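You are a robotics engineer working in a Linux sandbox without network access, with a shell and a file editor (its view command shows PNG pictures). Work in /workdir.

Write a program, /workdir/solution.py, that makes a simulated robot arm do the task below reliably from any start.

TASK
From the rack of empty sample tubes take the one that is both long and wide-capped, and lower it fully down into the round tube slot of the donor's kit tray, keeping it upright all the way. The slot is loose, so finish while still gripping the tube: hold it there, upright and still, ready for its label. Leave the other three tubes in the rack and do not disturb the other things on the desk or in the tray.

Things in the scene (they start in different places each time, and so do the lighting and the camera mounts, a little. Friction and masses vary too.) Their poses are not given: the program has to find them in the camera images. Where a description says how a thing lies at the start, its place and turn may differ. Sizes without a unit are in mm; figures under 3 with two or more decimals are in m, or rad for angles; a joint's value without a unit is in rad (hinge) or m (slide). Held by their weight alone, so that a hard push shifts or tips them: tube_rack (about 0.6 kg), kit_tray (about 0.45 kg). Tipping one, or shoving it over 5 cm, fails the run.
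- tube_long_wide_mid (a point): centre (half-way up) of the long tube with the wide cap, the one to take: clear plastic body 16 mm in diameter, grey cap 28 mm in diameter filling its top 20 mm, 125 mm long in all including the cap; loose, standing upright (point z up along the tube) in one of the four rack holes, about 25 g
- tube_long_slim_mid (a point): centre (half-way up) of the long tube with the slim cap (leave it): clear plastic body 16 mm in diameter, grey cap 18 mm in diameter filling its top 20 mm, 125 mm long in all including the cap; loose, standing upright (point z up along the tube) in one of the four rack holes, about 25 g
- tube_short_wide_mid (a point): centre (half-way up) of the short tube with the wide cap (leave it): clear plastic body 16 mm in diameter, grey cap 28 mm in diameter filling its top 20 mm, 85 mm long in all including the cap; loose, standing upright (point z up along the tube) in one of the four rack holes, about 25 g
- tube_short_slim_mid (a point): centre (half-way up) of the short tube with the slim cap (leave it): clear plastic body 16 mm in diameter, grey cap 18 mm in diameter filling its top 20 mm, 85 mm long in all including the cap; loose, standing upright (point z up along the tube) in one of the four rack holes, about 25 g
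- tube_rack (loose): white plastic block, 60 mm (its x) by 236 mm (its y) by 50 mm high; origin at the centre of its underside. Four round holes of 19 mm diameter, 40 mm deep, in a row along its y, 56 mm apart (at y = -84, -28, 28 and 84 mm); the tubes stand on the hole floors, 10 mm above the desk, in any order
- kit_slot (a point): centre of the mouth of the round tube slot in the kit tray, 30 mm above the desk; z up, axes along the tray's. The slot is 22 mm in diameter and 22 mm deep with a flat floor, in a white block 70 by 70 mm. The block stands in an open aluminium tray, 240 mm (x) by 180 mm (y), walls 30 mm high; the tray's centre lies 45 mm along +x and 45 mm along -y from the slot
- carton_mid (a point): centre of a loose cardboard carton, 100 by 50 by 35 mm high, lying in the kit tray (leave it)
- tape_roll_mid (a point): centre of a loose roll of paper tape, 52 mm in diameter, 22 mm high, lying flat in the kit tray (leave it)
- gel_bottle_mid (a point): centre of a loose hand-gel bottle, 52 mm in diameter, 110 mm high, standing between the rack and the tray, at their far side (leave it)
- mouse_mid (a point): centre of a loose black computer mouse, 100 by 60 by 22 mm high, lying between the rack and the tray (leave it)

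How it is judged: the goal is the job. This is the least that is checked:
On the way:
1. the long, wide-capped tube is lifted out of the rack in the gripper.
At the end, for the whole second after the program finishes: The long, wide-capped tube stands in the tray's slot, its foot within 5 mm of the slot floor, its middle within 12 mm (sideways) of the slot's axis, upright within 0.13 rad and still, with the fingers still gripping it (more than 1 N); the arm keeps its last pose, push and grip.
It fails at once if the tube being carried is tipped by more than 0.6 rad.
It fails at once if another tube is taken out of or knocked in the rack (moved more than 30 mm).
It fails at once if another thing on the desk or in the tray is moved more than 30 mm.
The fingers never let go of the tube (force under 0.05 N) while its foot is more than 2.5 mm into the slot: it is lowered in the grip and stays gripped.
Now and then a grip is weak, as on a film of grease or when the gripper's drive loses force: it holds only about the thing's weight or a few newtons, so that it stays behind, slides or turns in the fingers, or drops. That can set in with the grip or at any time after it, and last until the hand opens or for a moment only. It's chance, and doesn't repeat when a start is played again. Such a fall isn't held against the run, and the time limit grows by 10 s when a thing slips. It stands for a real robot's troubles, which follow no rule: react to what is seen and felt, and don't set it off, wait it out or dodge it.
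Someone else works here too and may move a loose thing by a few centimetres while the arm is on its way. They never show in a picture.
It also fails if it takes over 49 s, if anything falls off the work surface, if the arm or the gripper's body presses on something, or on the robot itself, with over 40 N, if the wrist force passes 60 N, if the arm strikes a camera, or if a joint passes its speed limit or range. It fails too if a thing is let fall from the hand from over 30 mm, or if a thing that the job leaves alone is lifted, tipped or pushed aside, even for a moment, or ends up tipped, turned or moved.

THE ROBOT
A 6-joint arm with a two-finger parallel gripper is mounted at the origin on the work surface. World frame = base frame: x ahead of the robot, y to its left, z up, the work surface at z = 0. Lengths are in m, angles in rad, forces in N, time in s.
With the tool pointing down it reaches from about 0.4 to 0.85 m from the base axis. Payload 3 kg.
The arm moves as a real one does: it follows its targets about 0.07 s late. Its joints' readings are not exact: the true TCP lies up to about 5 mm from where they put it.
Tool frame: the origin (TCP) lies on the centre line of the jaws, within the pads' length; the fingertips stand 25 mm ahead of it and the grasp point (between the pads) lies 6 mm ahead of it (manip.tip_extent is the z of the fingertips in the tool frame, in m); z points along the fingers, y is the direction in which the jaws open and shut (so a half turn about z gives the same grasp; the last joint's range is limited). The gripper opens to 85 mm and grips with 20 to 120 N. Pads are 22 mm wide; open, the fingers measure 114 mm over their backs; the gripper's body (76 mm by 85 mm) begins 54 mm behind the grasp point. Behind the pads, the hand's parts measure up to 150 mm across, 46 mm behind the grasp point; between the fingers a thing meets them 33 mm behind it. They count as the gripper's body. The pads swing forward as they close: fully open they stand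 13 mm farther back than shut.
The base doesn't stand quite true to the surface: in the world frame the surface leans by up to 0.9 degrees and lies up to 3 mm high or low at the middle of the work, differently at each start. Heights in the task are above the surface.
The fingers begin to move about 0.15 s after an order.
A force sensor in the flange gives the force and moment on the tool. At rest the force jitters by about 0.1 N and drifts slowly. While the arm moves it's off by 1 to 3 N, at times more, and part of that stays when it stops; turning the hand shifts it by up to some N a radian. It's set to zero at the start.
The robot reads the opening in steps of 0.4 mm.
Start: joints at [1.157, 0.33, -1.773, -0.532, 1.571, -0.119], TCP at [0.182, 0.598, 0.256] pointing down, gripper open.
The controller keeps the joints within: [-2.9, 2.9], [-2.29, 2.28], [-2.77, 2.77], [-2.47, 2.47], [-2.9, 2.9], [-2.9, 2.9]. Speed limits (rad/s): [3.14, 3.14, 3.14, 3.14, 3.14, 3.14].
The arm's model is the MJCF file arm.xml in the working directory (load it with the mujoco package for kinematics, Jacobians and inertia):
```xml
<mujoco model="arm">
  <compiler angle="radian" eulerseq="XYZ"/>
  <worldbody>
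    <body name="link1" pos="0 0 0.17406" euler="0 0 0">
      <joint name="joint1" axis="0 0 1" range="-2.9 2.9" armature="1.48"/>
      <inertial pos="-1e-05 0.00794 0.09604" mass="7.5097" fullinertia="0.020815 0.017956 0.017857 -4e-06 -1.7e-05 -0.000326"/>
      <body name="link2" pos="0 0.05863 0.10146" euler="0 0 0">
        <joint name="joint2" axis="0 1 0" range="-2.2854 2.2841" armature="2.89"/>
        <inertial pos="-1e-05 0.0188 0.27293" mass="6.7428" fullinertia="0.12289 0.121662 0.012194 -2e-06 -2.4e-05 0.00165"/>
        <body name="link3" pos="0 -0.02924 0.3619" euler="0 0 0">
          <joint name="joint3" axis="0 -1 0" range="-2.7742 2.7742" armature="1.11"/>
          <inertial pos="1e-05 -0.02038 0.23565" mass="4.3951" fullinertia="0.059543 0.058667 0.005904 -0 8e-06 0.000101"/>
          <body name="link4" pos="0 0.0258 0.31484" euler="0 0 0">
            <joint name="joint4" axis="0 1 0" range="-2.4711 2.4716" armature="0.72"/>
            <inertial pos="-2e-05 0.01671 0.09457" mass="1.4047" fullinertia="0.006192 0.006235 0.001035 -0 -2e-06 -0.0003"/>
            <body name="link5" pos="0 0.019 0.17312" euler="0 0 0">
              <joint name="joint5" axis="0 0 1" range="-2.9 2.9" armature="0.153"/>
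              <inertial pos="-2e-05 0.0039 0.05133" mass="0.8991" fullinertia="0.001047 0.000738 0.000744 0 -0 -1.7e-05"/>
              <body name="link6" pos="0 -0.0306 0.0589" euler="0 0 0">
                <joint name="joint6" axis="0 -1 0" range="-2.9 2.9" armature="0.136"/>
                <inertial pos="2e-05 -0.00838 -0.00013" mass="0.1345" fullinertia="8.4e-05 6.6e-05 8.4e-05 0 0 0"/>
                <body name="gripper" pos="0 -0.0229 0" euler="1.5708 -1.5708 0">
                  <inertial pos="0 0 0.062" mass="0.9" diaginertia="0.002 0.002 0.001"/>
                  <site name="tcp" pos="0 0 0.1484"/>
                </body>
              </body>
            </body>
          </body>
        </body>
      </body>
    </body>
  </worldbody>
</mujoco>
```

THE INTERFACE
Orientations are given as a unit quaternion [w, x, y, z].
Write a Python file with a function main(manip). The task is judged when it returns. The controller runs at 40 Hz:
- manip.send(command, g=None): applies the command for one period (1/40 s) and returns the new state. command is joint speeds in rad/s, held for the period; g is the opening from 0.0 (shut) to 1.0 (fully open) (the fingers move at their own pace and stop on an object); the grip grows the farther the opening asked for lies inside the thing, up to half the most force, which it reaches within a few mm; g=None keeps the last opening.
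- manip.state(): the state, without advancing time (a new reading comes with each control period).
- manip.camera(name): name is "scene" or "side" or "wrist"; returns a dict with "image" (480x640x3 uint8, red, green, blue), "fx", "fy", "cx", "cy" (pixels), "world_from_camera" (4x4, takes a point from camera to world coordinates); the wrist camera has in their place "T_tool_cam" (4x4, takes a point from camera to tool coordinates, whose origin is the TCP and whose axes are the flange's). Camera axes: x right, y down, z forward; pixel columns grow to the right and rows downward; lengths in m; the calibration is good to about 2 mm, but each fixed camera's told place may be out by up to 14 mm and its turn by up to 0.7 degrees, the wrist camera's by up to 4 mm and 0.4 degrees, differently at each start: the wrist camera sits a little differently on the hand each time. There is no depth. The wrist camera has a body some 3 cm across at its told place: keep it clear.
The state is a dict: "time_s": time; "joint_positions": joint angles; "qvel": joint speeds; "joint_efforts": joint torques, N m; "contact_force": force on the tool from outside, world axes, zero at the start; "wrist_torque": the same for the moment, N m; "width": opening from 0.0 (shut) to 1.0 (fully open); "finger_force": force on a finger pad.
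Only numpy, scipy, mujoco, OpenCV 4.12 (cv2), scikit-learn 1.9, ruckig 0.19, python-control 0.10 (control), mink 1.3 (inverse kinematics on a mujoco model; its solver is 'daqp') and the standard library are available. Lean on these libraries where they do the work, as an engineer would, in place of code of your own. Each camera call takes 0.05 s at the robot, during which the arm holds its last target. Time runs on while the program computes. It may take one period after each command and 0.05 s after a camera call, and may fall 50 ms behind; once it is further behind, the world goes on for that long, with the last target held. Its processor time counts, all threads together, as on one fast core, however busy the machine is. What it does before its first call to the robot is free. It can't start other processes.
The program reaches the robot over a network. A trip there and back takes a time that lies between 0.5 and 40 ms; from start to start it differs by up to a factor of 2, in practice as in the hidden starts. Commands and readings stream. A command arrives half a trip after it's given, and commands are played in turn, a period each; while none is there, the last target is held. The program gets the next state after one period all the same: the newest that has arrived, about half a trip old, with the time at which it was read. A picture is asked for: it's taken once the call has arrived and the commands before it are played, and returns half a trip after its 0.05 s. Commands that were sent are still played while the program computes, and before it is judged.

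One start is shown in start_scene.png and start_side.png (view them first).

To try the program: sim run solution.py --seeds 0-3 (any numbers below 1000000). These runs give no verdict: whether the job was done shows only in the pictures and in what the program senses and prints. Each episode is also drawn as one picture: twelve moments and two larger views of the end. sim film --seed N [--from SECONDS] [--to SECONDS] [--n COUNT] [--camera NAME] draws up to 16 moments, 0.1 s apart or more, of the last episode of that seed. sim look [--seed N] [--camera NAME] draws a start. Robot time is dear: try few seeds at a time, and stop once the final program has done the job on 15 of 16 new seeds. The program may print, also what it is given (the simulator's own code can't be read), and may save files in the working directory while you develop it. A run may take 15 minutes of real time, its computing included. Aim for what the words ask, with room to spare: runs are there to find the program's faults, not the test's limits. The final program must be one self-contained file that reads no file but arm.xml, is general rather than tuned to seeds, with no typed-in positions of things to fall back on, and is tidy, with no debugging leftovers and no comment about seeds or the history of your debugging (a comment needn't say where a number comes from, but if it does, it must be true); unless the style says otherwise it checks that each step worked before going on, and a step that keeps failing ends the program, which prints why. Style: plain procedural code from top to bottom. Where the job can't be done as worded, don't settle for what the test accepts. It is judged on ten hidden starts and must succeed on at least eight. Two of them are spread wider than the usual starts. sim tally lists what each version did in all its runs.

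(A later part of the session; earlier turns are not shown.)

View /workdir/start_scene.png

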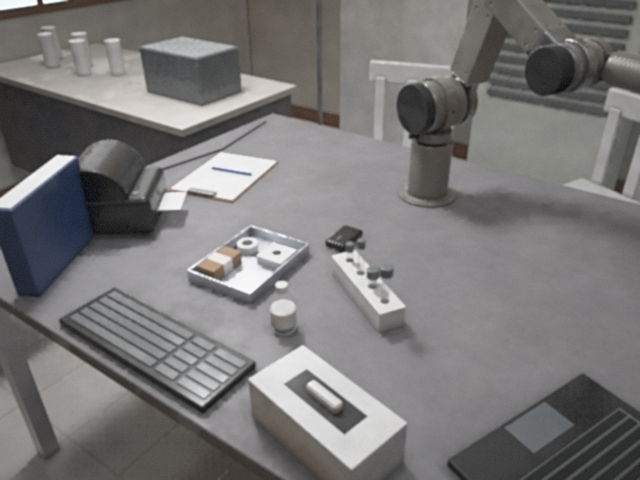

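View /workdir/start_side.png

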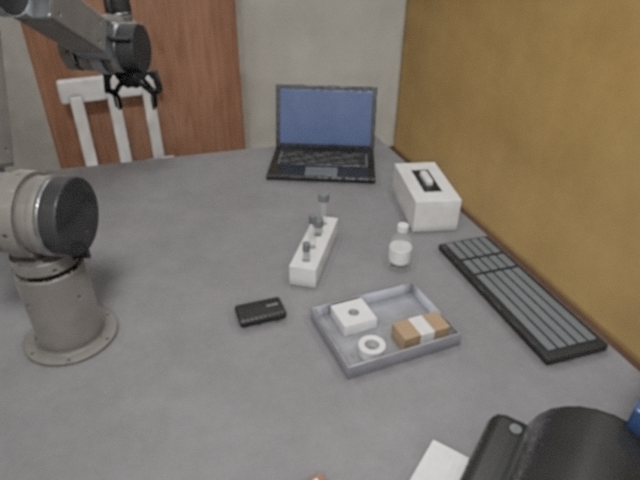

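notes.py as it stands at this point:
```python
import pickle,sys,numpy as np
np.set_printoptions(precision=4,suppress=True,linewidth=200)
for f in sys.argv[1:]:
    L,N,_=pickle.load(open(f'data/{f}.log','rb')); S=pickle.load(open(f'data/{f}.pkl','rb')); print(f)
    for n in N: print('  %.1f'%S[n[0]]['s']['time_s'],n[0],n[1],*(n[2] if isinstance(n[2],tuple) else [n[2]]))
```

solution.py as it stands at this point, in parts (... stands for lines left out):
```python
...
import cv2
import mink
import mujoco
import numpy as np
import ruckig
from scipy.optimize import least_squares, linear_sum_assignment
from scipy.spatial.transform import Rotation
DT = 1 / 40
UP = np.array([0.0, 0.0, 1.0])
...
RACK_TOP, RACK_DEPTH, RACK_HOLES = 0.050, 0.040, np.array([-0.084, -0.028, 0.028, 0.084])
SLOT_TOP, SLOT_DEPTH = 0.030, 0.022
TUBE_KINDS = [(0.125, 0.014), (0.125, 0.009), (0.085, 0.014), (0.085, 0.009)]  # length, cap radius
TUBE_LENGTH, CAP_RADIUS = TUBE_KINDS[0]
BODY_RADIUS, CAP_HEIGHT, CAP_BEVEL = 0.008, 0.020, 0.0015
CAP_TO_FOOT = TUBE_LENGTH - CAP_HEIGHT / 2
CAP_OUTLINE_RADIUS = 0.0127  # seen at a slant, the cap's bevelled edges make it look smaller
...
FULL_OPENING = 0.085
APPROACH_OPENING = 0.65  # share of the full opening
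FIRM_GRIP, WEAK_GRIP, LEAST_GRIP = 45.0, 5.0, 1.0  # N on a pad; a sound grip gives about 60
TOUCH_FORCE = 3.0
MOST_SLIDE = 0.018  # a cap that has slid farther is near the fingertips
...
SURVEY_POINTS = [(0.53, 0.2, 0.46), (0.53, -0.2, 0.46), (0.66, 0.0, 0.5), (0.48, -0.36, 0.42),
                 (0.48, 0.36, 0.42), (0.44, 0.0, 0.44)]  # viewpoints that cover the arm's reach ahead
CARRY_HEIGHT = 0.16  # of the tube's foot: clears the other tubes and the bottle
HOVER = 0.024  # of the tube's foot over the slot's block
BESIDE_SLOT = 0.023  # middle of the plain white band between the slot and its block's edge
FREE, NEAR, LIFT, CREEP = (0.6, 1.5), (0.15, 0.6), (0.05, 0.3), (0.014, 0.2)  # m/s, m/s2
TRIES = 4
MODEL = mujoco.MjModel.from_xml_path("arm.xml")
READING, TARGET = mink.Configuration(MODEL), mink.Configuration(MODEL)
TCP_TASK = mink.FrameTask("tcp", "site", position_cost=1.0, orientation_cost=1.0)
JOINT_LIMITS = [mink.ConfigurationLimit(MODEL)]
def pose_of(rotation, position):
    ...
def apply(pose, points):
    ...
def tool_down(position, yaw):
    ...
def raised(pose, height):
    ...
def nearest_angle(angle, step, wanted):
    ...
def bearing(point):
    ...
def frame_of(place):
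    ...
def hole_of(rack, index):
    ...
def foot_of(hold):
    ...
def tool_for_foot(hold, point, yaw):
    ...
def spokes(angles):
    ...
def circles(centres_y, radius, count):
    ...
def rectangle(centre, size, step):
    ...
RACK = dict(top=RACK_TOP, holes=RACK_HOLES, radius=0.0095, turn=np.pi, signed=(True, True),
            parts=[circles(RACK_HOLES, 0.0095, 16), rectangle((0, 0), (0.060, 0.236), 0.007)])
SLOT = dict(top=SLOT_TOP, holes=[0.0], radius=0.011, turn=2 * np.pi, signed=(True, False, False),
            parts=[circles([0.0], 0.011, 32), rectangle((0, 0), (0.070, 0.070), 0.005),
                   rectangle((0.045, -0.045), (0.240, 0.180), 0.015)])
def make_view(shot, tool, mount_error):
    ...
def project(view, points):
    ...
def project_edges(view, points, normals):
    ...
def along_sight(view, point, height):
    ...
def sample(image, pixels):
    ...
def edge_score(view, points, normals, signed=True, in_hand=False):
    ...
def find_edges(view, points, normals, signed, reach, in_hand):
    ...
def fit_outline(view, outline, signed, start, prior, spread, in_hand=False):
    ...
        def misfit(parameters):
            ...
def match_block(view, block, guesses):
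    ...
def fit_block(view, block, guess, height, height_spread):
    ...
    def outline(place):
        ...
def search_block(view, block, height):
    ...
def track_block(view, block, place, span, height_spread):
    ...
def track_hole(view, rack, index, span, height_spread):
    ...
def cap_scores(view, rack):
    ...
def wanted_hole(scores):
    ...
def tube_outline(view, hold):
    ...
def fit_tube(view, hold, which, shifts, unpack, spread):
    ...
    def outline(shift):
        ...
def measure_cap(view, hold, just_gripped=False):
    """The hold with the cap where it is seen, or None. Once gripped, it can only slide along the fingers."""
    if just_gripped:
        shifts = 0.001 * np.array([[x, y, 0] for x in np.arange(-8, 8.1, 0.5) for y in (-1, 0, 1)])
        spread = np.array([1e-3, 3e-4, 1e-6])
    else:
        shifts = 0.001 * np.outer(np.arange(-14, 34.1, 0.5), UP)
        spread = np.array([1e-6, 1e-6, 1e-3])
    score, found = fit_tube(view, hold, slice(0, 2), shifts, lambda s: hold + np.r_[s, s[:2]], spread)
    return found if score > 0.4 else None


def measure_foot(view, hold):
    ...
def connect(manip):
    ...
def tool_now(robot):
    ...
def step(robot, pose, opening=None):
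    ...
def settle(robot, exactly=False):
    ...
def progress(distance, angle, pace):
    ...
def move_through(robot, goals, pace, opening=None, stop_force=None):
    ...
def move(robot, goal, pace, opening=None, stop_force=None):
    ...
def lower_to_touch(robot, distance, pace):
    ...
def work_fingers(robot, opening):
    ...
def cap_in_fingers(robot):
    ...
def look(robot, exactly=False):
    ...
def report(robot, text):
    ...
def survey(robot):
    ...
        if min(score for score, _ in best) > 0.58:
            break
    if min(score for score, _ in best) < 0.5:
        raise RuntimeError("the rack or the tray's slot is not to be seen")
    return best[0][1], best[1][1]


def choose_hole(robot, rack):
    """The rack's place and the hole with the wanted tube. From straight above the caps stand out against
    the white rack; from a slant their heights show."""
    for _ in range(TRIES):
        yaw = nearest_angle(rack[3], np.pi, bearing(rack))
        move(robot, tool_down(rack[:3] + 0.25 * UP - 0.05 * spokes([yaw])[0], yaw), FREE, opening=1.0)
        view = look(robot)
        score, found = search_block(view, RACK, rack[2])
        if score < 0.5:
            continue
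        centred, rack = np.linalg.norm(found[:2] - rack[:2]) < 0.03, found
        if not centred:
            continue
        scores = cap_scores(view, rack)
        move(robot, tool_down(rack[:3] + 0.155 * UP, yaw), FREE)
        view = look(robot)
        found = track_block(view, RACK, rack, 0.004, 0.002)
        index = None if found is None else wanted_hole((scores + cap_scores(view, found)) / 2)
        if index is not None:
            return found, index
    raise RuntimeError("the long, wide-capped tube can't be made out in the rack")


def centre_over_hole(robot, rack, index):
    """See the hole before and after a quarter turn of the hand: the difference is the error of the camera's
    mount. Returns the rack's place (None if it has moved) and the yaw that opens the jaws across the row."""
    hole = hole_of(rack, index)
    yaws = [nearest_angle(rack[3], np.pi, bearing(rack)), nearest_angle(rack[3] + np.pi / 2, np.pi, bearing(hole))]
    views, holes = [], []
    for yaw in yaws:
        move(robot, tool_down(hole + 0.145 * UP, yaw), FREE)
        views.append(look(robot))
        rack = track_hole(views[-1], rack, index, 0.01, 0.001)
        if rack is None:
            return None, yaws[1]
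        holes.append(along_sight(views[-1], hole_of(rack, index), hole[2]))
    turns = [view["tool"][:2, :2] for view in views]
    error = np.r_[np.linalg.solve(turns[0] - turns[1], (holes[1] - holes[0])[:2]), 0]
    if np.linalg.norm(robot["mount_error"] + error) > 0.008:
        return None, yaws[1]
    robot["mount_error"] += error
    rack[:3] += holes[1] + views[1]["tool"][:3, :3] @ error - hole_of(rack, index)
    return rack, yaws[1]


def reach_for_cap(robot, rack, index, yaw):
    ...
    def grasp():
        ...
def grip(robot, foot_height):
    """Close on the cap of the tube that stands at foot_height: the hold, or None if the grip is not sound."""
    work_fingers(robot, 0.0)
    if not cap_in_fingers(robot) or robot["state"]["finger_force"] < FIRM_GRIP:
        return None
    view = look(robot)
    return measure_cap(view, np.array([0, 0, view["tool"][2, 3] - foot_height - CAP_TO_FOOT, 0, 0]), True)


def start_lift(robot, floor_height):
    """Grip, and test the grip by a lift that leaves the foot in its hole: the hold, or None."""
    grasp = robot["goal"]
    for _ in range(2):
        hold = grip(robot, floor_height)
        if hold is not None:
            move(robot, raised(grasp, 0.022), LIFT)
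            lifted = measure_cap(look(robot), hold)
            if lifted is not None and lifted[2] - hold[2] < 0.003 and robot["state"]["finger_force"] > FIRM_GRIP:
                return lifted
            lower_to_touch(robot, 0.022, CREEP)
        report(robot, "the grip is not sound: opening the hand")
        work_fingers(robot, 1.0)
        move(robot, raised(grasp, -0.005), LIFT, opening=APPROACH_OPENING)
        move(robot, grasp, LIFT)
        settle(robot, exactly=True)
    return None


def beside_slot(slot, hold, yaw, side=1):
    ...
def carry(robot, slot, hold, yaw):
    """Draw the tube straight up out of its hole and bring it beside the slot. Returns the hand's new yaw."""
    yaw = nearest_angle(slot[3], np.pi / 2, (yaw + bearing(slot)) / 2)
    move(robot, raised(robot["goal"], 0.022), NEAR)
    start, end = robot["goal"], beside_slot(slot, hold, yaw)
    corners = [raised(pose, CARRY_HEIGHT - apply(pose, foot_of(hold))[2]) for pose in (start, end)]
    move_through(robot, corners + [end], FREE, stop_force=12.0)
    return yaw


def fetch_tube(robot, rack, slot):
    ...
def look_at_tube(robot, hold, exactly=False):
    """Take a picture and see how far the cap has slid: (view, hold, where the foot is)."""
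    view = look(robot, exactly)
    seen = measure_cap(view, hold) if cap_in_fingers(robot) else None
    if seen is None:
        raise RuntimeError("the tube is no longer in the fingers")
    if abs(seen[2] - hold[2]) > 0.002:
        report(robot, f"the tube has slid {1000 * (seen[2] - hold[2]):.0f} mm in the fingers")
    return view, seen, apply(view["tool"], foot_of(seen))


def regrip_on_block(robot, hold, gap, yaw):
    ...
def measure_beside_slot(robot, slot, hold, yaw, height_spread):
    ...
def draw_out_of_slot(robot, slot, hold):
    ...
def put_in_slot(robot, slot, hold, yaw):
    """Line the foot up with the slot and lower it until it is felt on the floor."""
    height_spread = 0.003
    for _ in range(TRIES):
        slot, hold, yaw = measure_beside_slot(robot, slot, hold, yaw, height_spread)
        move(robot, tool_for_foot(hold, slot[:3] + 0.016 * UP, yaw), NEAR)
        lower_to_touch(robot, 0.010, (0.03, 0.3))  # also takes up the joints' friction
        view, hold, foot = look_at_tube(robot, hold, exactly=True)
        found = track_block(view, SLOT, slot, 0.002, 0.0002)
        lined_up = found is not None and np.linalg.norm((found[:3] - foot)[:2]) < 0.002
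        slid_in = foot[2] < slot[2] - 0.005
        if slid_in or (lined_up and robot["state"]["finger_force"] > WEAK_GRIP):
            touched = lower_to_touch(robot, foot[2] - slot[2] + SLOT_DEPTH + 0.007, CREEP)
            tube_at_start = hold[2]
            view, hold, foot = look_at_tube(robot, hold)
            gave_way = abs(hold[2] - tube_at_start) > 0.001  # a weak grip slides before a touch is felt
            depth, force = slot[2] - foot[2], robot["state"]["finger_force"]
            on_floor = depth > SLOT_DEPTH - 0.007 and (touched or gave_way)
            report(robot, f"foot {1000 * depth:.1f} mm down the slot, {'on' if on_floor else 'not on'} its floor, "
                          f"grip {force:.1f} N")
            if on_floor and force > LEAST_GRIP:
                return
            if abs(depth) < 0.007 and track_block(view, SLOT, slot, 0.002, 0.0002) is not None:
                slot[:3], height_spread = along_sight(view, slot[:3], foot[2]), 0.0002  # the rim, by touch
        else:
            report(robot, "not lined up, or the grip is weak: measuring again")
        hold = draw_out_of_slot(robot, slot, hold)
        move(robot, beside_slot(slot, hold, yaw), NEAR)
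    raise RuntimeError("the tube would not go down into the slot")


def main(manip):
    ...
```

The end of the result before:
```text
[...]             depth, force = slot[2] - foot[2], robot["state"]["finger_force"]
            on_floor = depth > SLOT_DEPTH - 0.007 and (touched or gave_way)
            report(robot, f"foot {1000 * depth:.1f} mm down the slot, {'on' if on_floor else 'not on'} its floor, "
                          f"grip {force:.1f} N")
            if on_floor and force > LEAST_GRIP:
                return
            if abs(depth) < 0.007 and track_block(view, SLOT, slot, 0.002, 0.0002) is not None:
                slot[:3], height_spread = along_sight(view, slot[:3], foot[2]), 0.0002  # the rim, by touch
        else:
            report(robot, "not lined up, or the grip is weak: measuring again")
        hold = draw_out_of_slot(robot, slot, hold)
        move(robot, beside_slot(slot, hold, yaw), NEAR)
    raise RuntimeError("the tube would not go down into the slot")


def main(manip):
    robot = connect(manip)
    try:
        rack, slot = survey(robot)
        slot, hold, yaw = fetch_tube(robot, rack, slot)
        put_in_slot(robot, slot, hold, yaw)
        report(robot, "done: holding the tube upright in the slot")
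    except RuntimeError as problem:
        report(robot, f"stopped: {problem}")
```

```bash
cd /workdir; python - <<'E'
s=open('solution.py').read()
def rep(a,b):
    global s
    assert s.count(a)==1,a
    s=s.replace(a,b)
rep("FREE, stop_force=12.0)","FREE, stop_force=20.0)")
rep('''"""The hold with the cap where it is seen, or None. Once gripped, it can only slide along the fingers."""''',
    '''"""The hold with the cap where it is seen, or unchanged if the cap does not stand out from what lies
    behind it. Once gripped, it is taken to slide only along the fingers."""''')
rep("return found if score > 0.4 else None","return found if score > 0.45 else hold")
rep("if lifted is not None and lifted[2]","if lifted[2]")
rep('''    seen = measure_cap(view, hold) if cap_in_fingers(robot) else None
    if seen is None:
        raise RuntimeError("the tube is no longer in the fingers")
''','''    if not cap_in_fingers(robot):
        raise RuntimeError("the tube is no longer in the fingers")
    seen = measure_cap(view, hold)
''')
rep('''            tube_at_start = hold[2]
''','''            cap_before = hold[2]
''')
rep("hold[2] - tube_at_start","hold[2] - cap_before")
rep("    return measure_cap(view, np.array([0, 0, view[\"tool\"][2, 3] - foot_height - CAP_TO_FOOT, 0, 0]), True)",
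    "    expected = np.array([0, 0, view[\"tool\"][2, 3] - foot_height - CAP_TO_FOOT, 0, 0])\n    return measure_cap(view, expected, just_gripped=True)")
open('solution.py','w').write(s)
E
cat > ends.py <<'E'
import sys,glob,cv2,numpy as np,os
ims=[]
for s in sys.argv[1:]:
    f=max(glob.glob(f'pics/film_*_{s}.png'),key=os.path.getmtime); im=cv2.imread(f)
    ims.append(np.hstack([im[675:1125,150:450],im[675:1125,680:1200]]))
cv2.imwrite('v.png',np.vstack([np.hstack(ims[i:i+2]) for i in range(0,len(ims),2)]))
E
sim run solution.py --seeds 1000-1003; python ends.py 1000 1001 1002 1003
```

View /workdir/v.png

```text
seed 1000: ran (20.67 s, 0.27 s of it while the program computed)
  peaks (forces smoothed over 0.04 s; joint_speed as a share of its limit): {'wrist_N': 9.05, 'joint_speed': 0.63}
  printed:
     12.0 s  lifting the tube from hole 1
     19.4 s  foot 21.7 mm down the slot, on its floor, grip 59.7 N
     19.4 s  done: holding the tube upright in the slot
seed 1001: ran (20.66 s, 0.3 s of it while the program computed)
  peaks (forces smoothed over 0.04 s; joint_speed as a share of its limit): {'wrist_N': 7.22, 'joint_speed': 0.8}
  printed:
     11.6 s  lifting the tube from hole 3
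     19.4 s  foot 20.0 mm down the slot, on its floor, grip 59.5 N
     19.4 s  done: holding the tube upright in the slot
seed 1002: ran (19.85 s, 0.28 s of it while the program computed)
  peaks (forces smoothed over 0.04 s; joint_speed as a share of its limit): {'wrist_N': 9.12, 'joint_speed': 0.63}
  printed:
     11.8 s  lifting the tube from hole 1
     18.5 s  foot 20.4 mm down the slot, on its floor, grip 59.8 N
     18.5 s  done: holding the tube upright in the slot
seed 1003: ran (19.92 s, 0.37 s of it while the program computed)
  peaks (forces smoothed over 0.04 s; joint_speed as a share of its limit): {'wrist_N': 8.48, 'joint_speed': 0.63}
  printed:
     11.6 s  lifting the tube from hole 2
     16.3 s  the tube has slid 4 mm in the fingers
     18.6 s  foot 20.8 mm down the slot, on its floor, grip 59.7 N
     18.6 s  done: holding the tube upright in the slot
seed 1000 drawn, picture: /workdir/pics/film_22_1000.png
seed 1001 drawn, picture: /workdir/pics/film_22_1001.png
seed 1002 drawn, picture: /workdir/pics/film_22_1002.png
seed 1003 drawn, picture: /workdir/pics/film_22_1003.png
4 run
```

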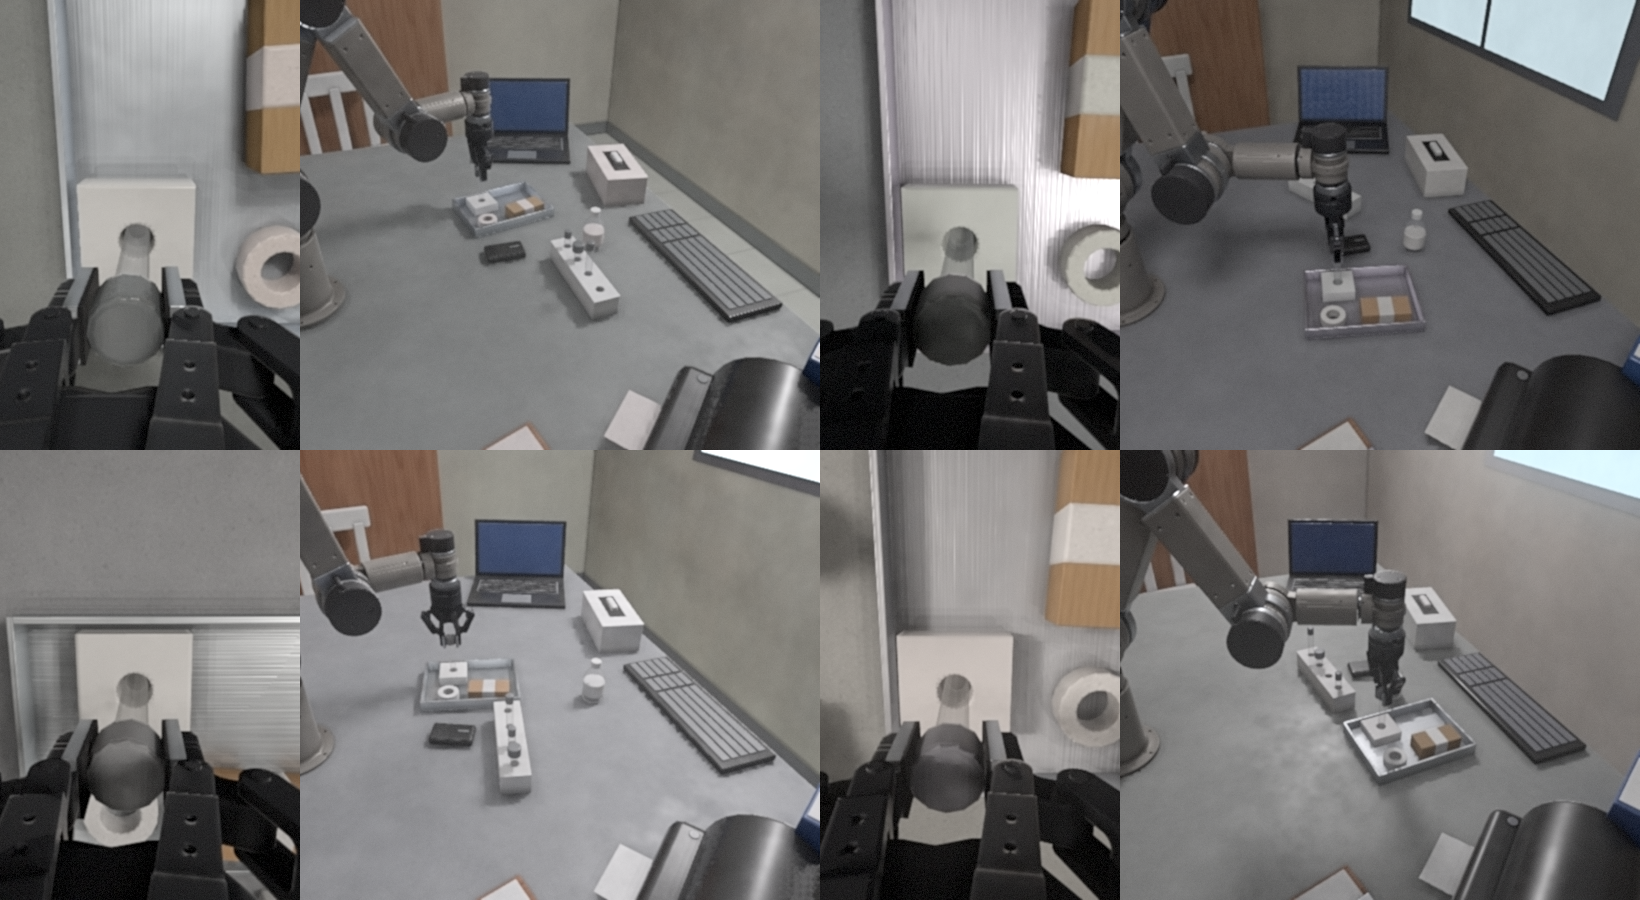

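```bash
cd /workdir; sim run solution.py --seeds 1004-1009 | grep -v drawn; python ends.py 1004 1005 1006 1007 1008 1009
```

View /workdir/v.png

```text
seed 1004: ran (20.1 s, 0.39 s of it while the program computed)
  peaks (forces smoothed over 0.04 s; joint_speed as a share of its limit): {'wrist_N': 5.53, 'joint_speed': 0.63}
  printed:
     11.6 s  lifting the tube from hole 2
     18.8 s  foot 21.4 mm down the slot, on its floor, grip 59.4 N
     18.8 s  done: holding the tube upright in the slot
seed 1005: ran (41.04 s, 0.31 s of it while the program computed)
  peaks (forces smoothed over 0.04 s; joint_speed as a share of its limit): {'wrist_N': 7.71, 'joint_speed': 0.63}
  printed:
     13.3 s  the grip is not sound: opening the hand
     18.9 s  the grip is not sound: opening the hand
     31.9 s  lifting the tube from hole 2
     39.7 s  foot 21.9 mm down the slot, on its floor, grip 59.5 N
     39.7 s  done: holding the tube upright in the slot
seed 1006: ran (20.75 s, 0.38 s of it while the program computed)
  peaks (forces smoothed over 0.04 s; joint_speed as a share of its limit): {'wrist_N': 7.59, 'joint_speed': 0.63}
  printed:
     12.2 s  lifting the tube from hole 4
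     19.4 s  foot 20.8 mm down the slot, on its floor, grip 59.4 N
     19.4 s  done: holding the tube upright in the slot
seed 1007: ran (20.58 s, 0.36 s of it while the program computed)
  peaks (forces smoothed over 0.04 s; joint_speed as a share of its limit): {'wrist_N': 8.02, 'joint_speed': 0.63}
  printed:
     12.1 s  lifting the tube from hole 4
     19.3 s  foot 20.9 mm down the slot, on its floor, grip 59.6 N
     19.3 s  done: holding the tube upright in the slot
seed 1008: ran (7.99 s, 0.68 s of it while the program computed)
  peaks (forces smoothed over 0.04 s; joint_speed as a share of its limit): {'wrist_N': 2.08, 'joint_speed': 0.49}
  printed:
      6.6 s  stopped: the long, wide-capped tube can't be made out in the rack
seed 1009: ran (20.76 s, 0.29 s of it while the program computed)
  peaks (forces smoothed over 0.04 s; joint_speed as a share of its limit): {'wrist_N': 8.1, 'joint_speed': 0.63}
  printed:
     11.6 s  lifting the tube from hole 2
     19.5 s  foot 21.7 mm down the slot, on its floor, grip 59.6 N
     19.5 s  done: holding the tube upright in the slot
6 run
```

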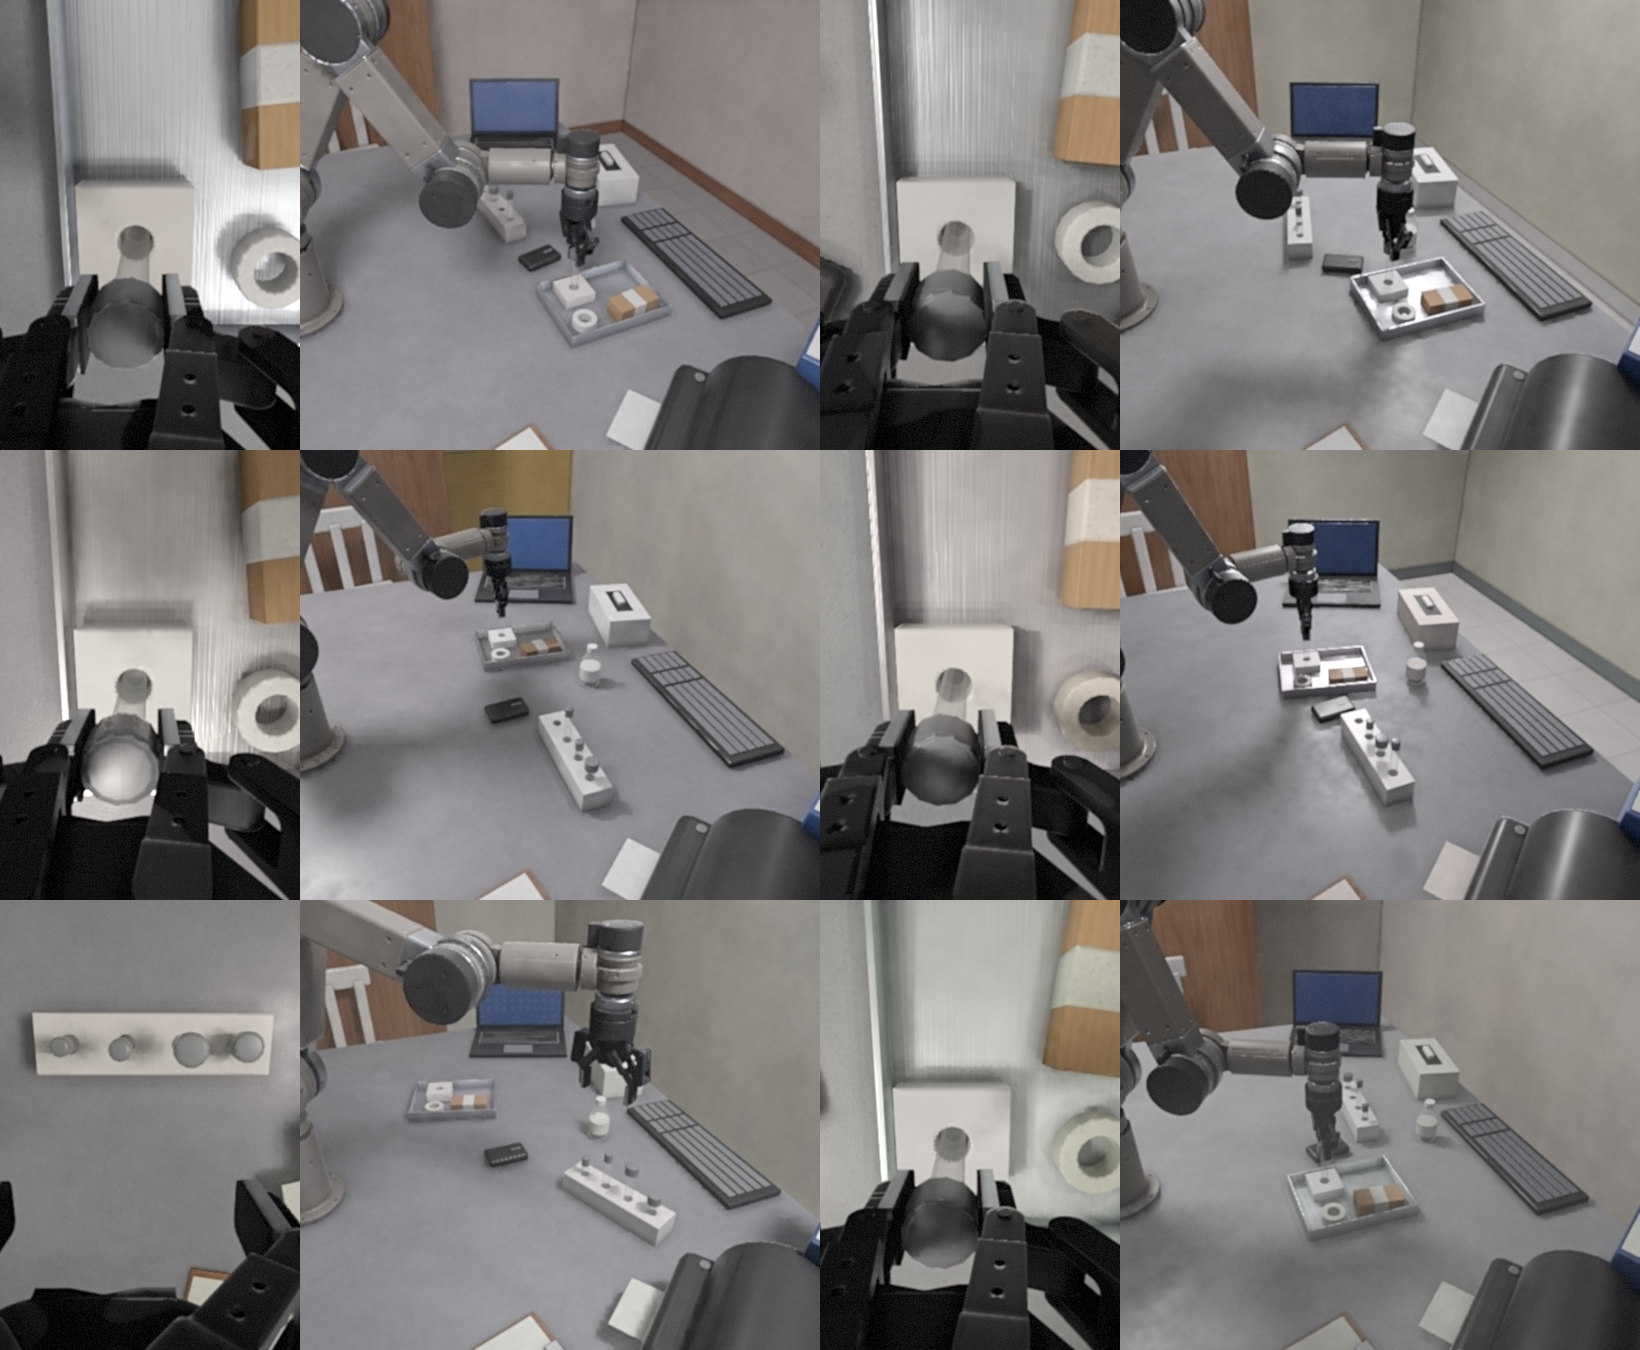

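```bash
cd /workdir; python - <<'E'
s=open('solution.py').read()
def between(a,b,new):
    global s
    i=s.index(a); j=s.index(b,i) if b else len(s); s=s[:i]+new+s[j:]
between("def choose_hole(","def centre_over_hole(",'''def choose_hole(robot, rack):
    """The rack's place and the hole with the wanted tube. From straight above the caps stand out against
    the white rack; from a slant the holes and the tubes' heights show."""
    for _ in range(TRIES):
        yaw = nearest_angle(rack[3], np.pi, bearing(rack))
        move(robot, tool_down(rack[:3] + 0.25 * UP - 0.05 * spokes([yaw])[0], yaw), FREE, opening=1.0)
        above = look(robot)
        move(robot, tool_down(rack[:3] + 0.165 * UP, yaw), FREE)
        slant = look(robot)
        score, found = search_block(slant, RACK, rack[2])
        if score < 0.5:
            rack = max((search_block(above, RACK, rack[2]), (0.5, rack)), key=lambda match: match[0])[1]
            continue
        centred, rack = np.linalg.norm(found[:2] - rack[:2]) < 0.03, found
        scores = cap_scores(slant, rack) + cap_scores(above, fit_block(above, RACK, rack, rack[2], 0.001))
        index = wanted_hole(scores / 2)
        if centred and index is not None:
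            return rack, index
    raise RuntimeError("the long, wide-capped tube can't be made out in the rack")


''')
s=s.replace("""            rack = max((search_block(above, RACK, rack[2]), (0.5, rack)), key=lambda match: match[0])[1]
""","""            score, found = search_block(above, RACK, rack[2])
            rack = found if score > 0.5 else rack
""")
open('solution.py','w').write(s)
E
cat solution.py wrap.py > dev.py; sim run dev.py --seeds 1005 | tee o1;  sim run dev.py --seeds 1008 | tee o2; python notes.py $(cat o1 o2 | grep -o 'r[0-9]\{4\}'); sim film --seed 1005 --help >/dev/null
```

```text
seed 1005: ran (20.15 s, 0.57 s of it while the program computed)
  peaks (forces smoothed over 0.04 s; joint_speed as a share of its limit): {'wrist_N': 8.11, 'joint_speed': 0.63}
  printed:
     11.6 s  lifting the tube from hole 2
     18.8 s  foot 21.5 mm down the slot, on its floor, grip 59.6 N
     18.8 s  done: holding the tube upright in the slot
    data/r5458 mount [-2.8965  0.0741  0.    ]
seed 1005 drawn, picture: /workdir/pics/film_29_1005.png
1 run
seed 1008: ran (21.33 s, 0.42 s of it while the program computed)
  peaks (forces smoothed over 0.04 s; joint_speed as a share of its limit): {'wrist_N': 9.57, 'joint_speed': 0.63}
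  printed:
     12.2 s  lifting the tube from hole 2
     20.0 s  foot 23.2 mm down the slot, on its floor, grip 59.7 N
     20.0 s  done: holding the tube upright in the slot
    data/r6599 mount [0.0893 2.0475 0.    ]
seed 1008 drawn, picture: /workdir/pics/film_30_1008.png
1 run
r5458
  1.8 0 search_block 0.68 [0.4567 0.1497 0.0494 2.8795]
  1.8 0 search_block 0.75 [ 0.5749 -0.1538  0.0254 -0.0103]
  4.2 2 search_block 0.64 [0.4559 0.1485 0.0491 2.8803]
  4.2 2 wanted_hole 1 [0.18 0.64 0.4  0.24]
  5.1 3 track_block 0.64 [ 0.456   0.1485  0.0499  2.88    0.0013 -0.0017  0.0003]
  6.7 4 track_block 0.7 [ 0.4537  0.1522  0.0495  2.8792  0.0029 -0.0002  0.0003]
  7.5 5 track_block 0.72 [0.4528 0.1492 0.0494 2.8788 0.0027 0.0002 0.0003]
  9.9 6 track_block 0.76 [0.4534 0.1491 0.0504 2.8787 0.0053 0.0004 0.0004]
  10.6 7 fit_tube 0.74 [-0.6674 -0.4985 -0.2634 -0.6674 -0.4985]
  11.6 8 fit_tube 0.72 [-0.6674 -0.4985 -0.3525 -0.6674 -0.4985]
  14.5 9 fit_tube 0.67 [-0.6674 -0.4985 -0.6495 -0.6674 -0.4985]
  14.5 9 track_block 0.67 [ 0.5746 -0.1511  0.0267 -0.0092 -0.0001 -0.0019  0.0001]
  14.5 9 fit_tube 0.66 [-0.6674 -0.4985 -0.6495 -0.4457 -0.1929]
  16.1 10 fit_tube 0.75 [-0.6674 -0.4985 -0.3626 -0.4457 -0.1929]
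  16.1 10 track_block 0.71 [ 0.5747 -0.1509  0.0268 -0.0121  0.0005  0.0001  0.0002]
  18.8 11 fit_tube 0.77 [-0.6674 -0.4985 -0.5344 -0.4457 -0.1929]
r6599
  1.8 0 search_block 0.62 [ 0.6138 -0.2635  0.0493  0.4239]
  1.8 0 search_block 0.79 [0.3701 0.3475 0.0399 5.9963]
  4.6 2 search_block 0.65 [ 0.616  -0.2591  0.0518  0.4266]
  4.6 2 wanted_hole 1 [0.26 0.65 0.2  0.3 ]
  5.5 3 track_block 0.64 [ 0.6166 -0.2599  0.0527  0.4252  0.0099  0.0008  0.0002]
  7.1 4 track_block 0.73 [ 0.6191 -0.261   0.0522  0.426   0.0046  0.0028  0.0004]
  7.9 5 track_block 0.73 [ 0.6173 -0.2621  0.0517  0.426   0.003   0.0011  0.0002]
  10.6 6 track_block 0.76 [ 0.6177 -0.2623  0.0523  0.426   0.0016 -0.0004  0.0004]
  11.2 7 fit_tube 0.74 [0.7702 0.4395 0.1676 0.7702 0.4395]
  12.2 8 fit_tube 0.73 [ 0.7702  0.4395 -0.086   0.7702  0.4395]
  15.7 9 fit_tube 0.66 [ 0.7702  0.4395 -0.0237  0.7702  0.4395]
  15.7 9 track_block 0.72 [ 0.3688  0.3447  0.0354  5.9917 -0.0006 -0.0029  0.0001]
  15.7 9 fit_tube 0.52 [ 0.7702  0.4395 -0.0237 -0.8178 -0.2072]
  17.3 10 fit_tube 0.74 [ 0.7702  0.4395  0.0008 -0.8178 -0.2072]
  17.3 10 track_block 0.64 [ 0.3689  0.3447  0.0355  5.992   0.001  -0.0011  0.0001]
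  20.0 11 fit_tube 0.77 [ 0.7702  0.4395 -0.0713 -0.8178 -0.2072]
```

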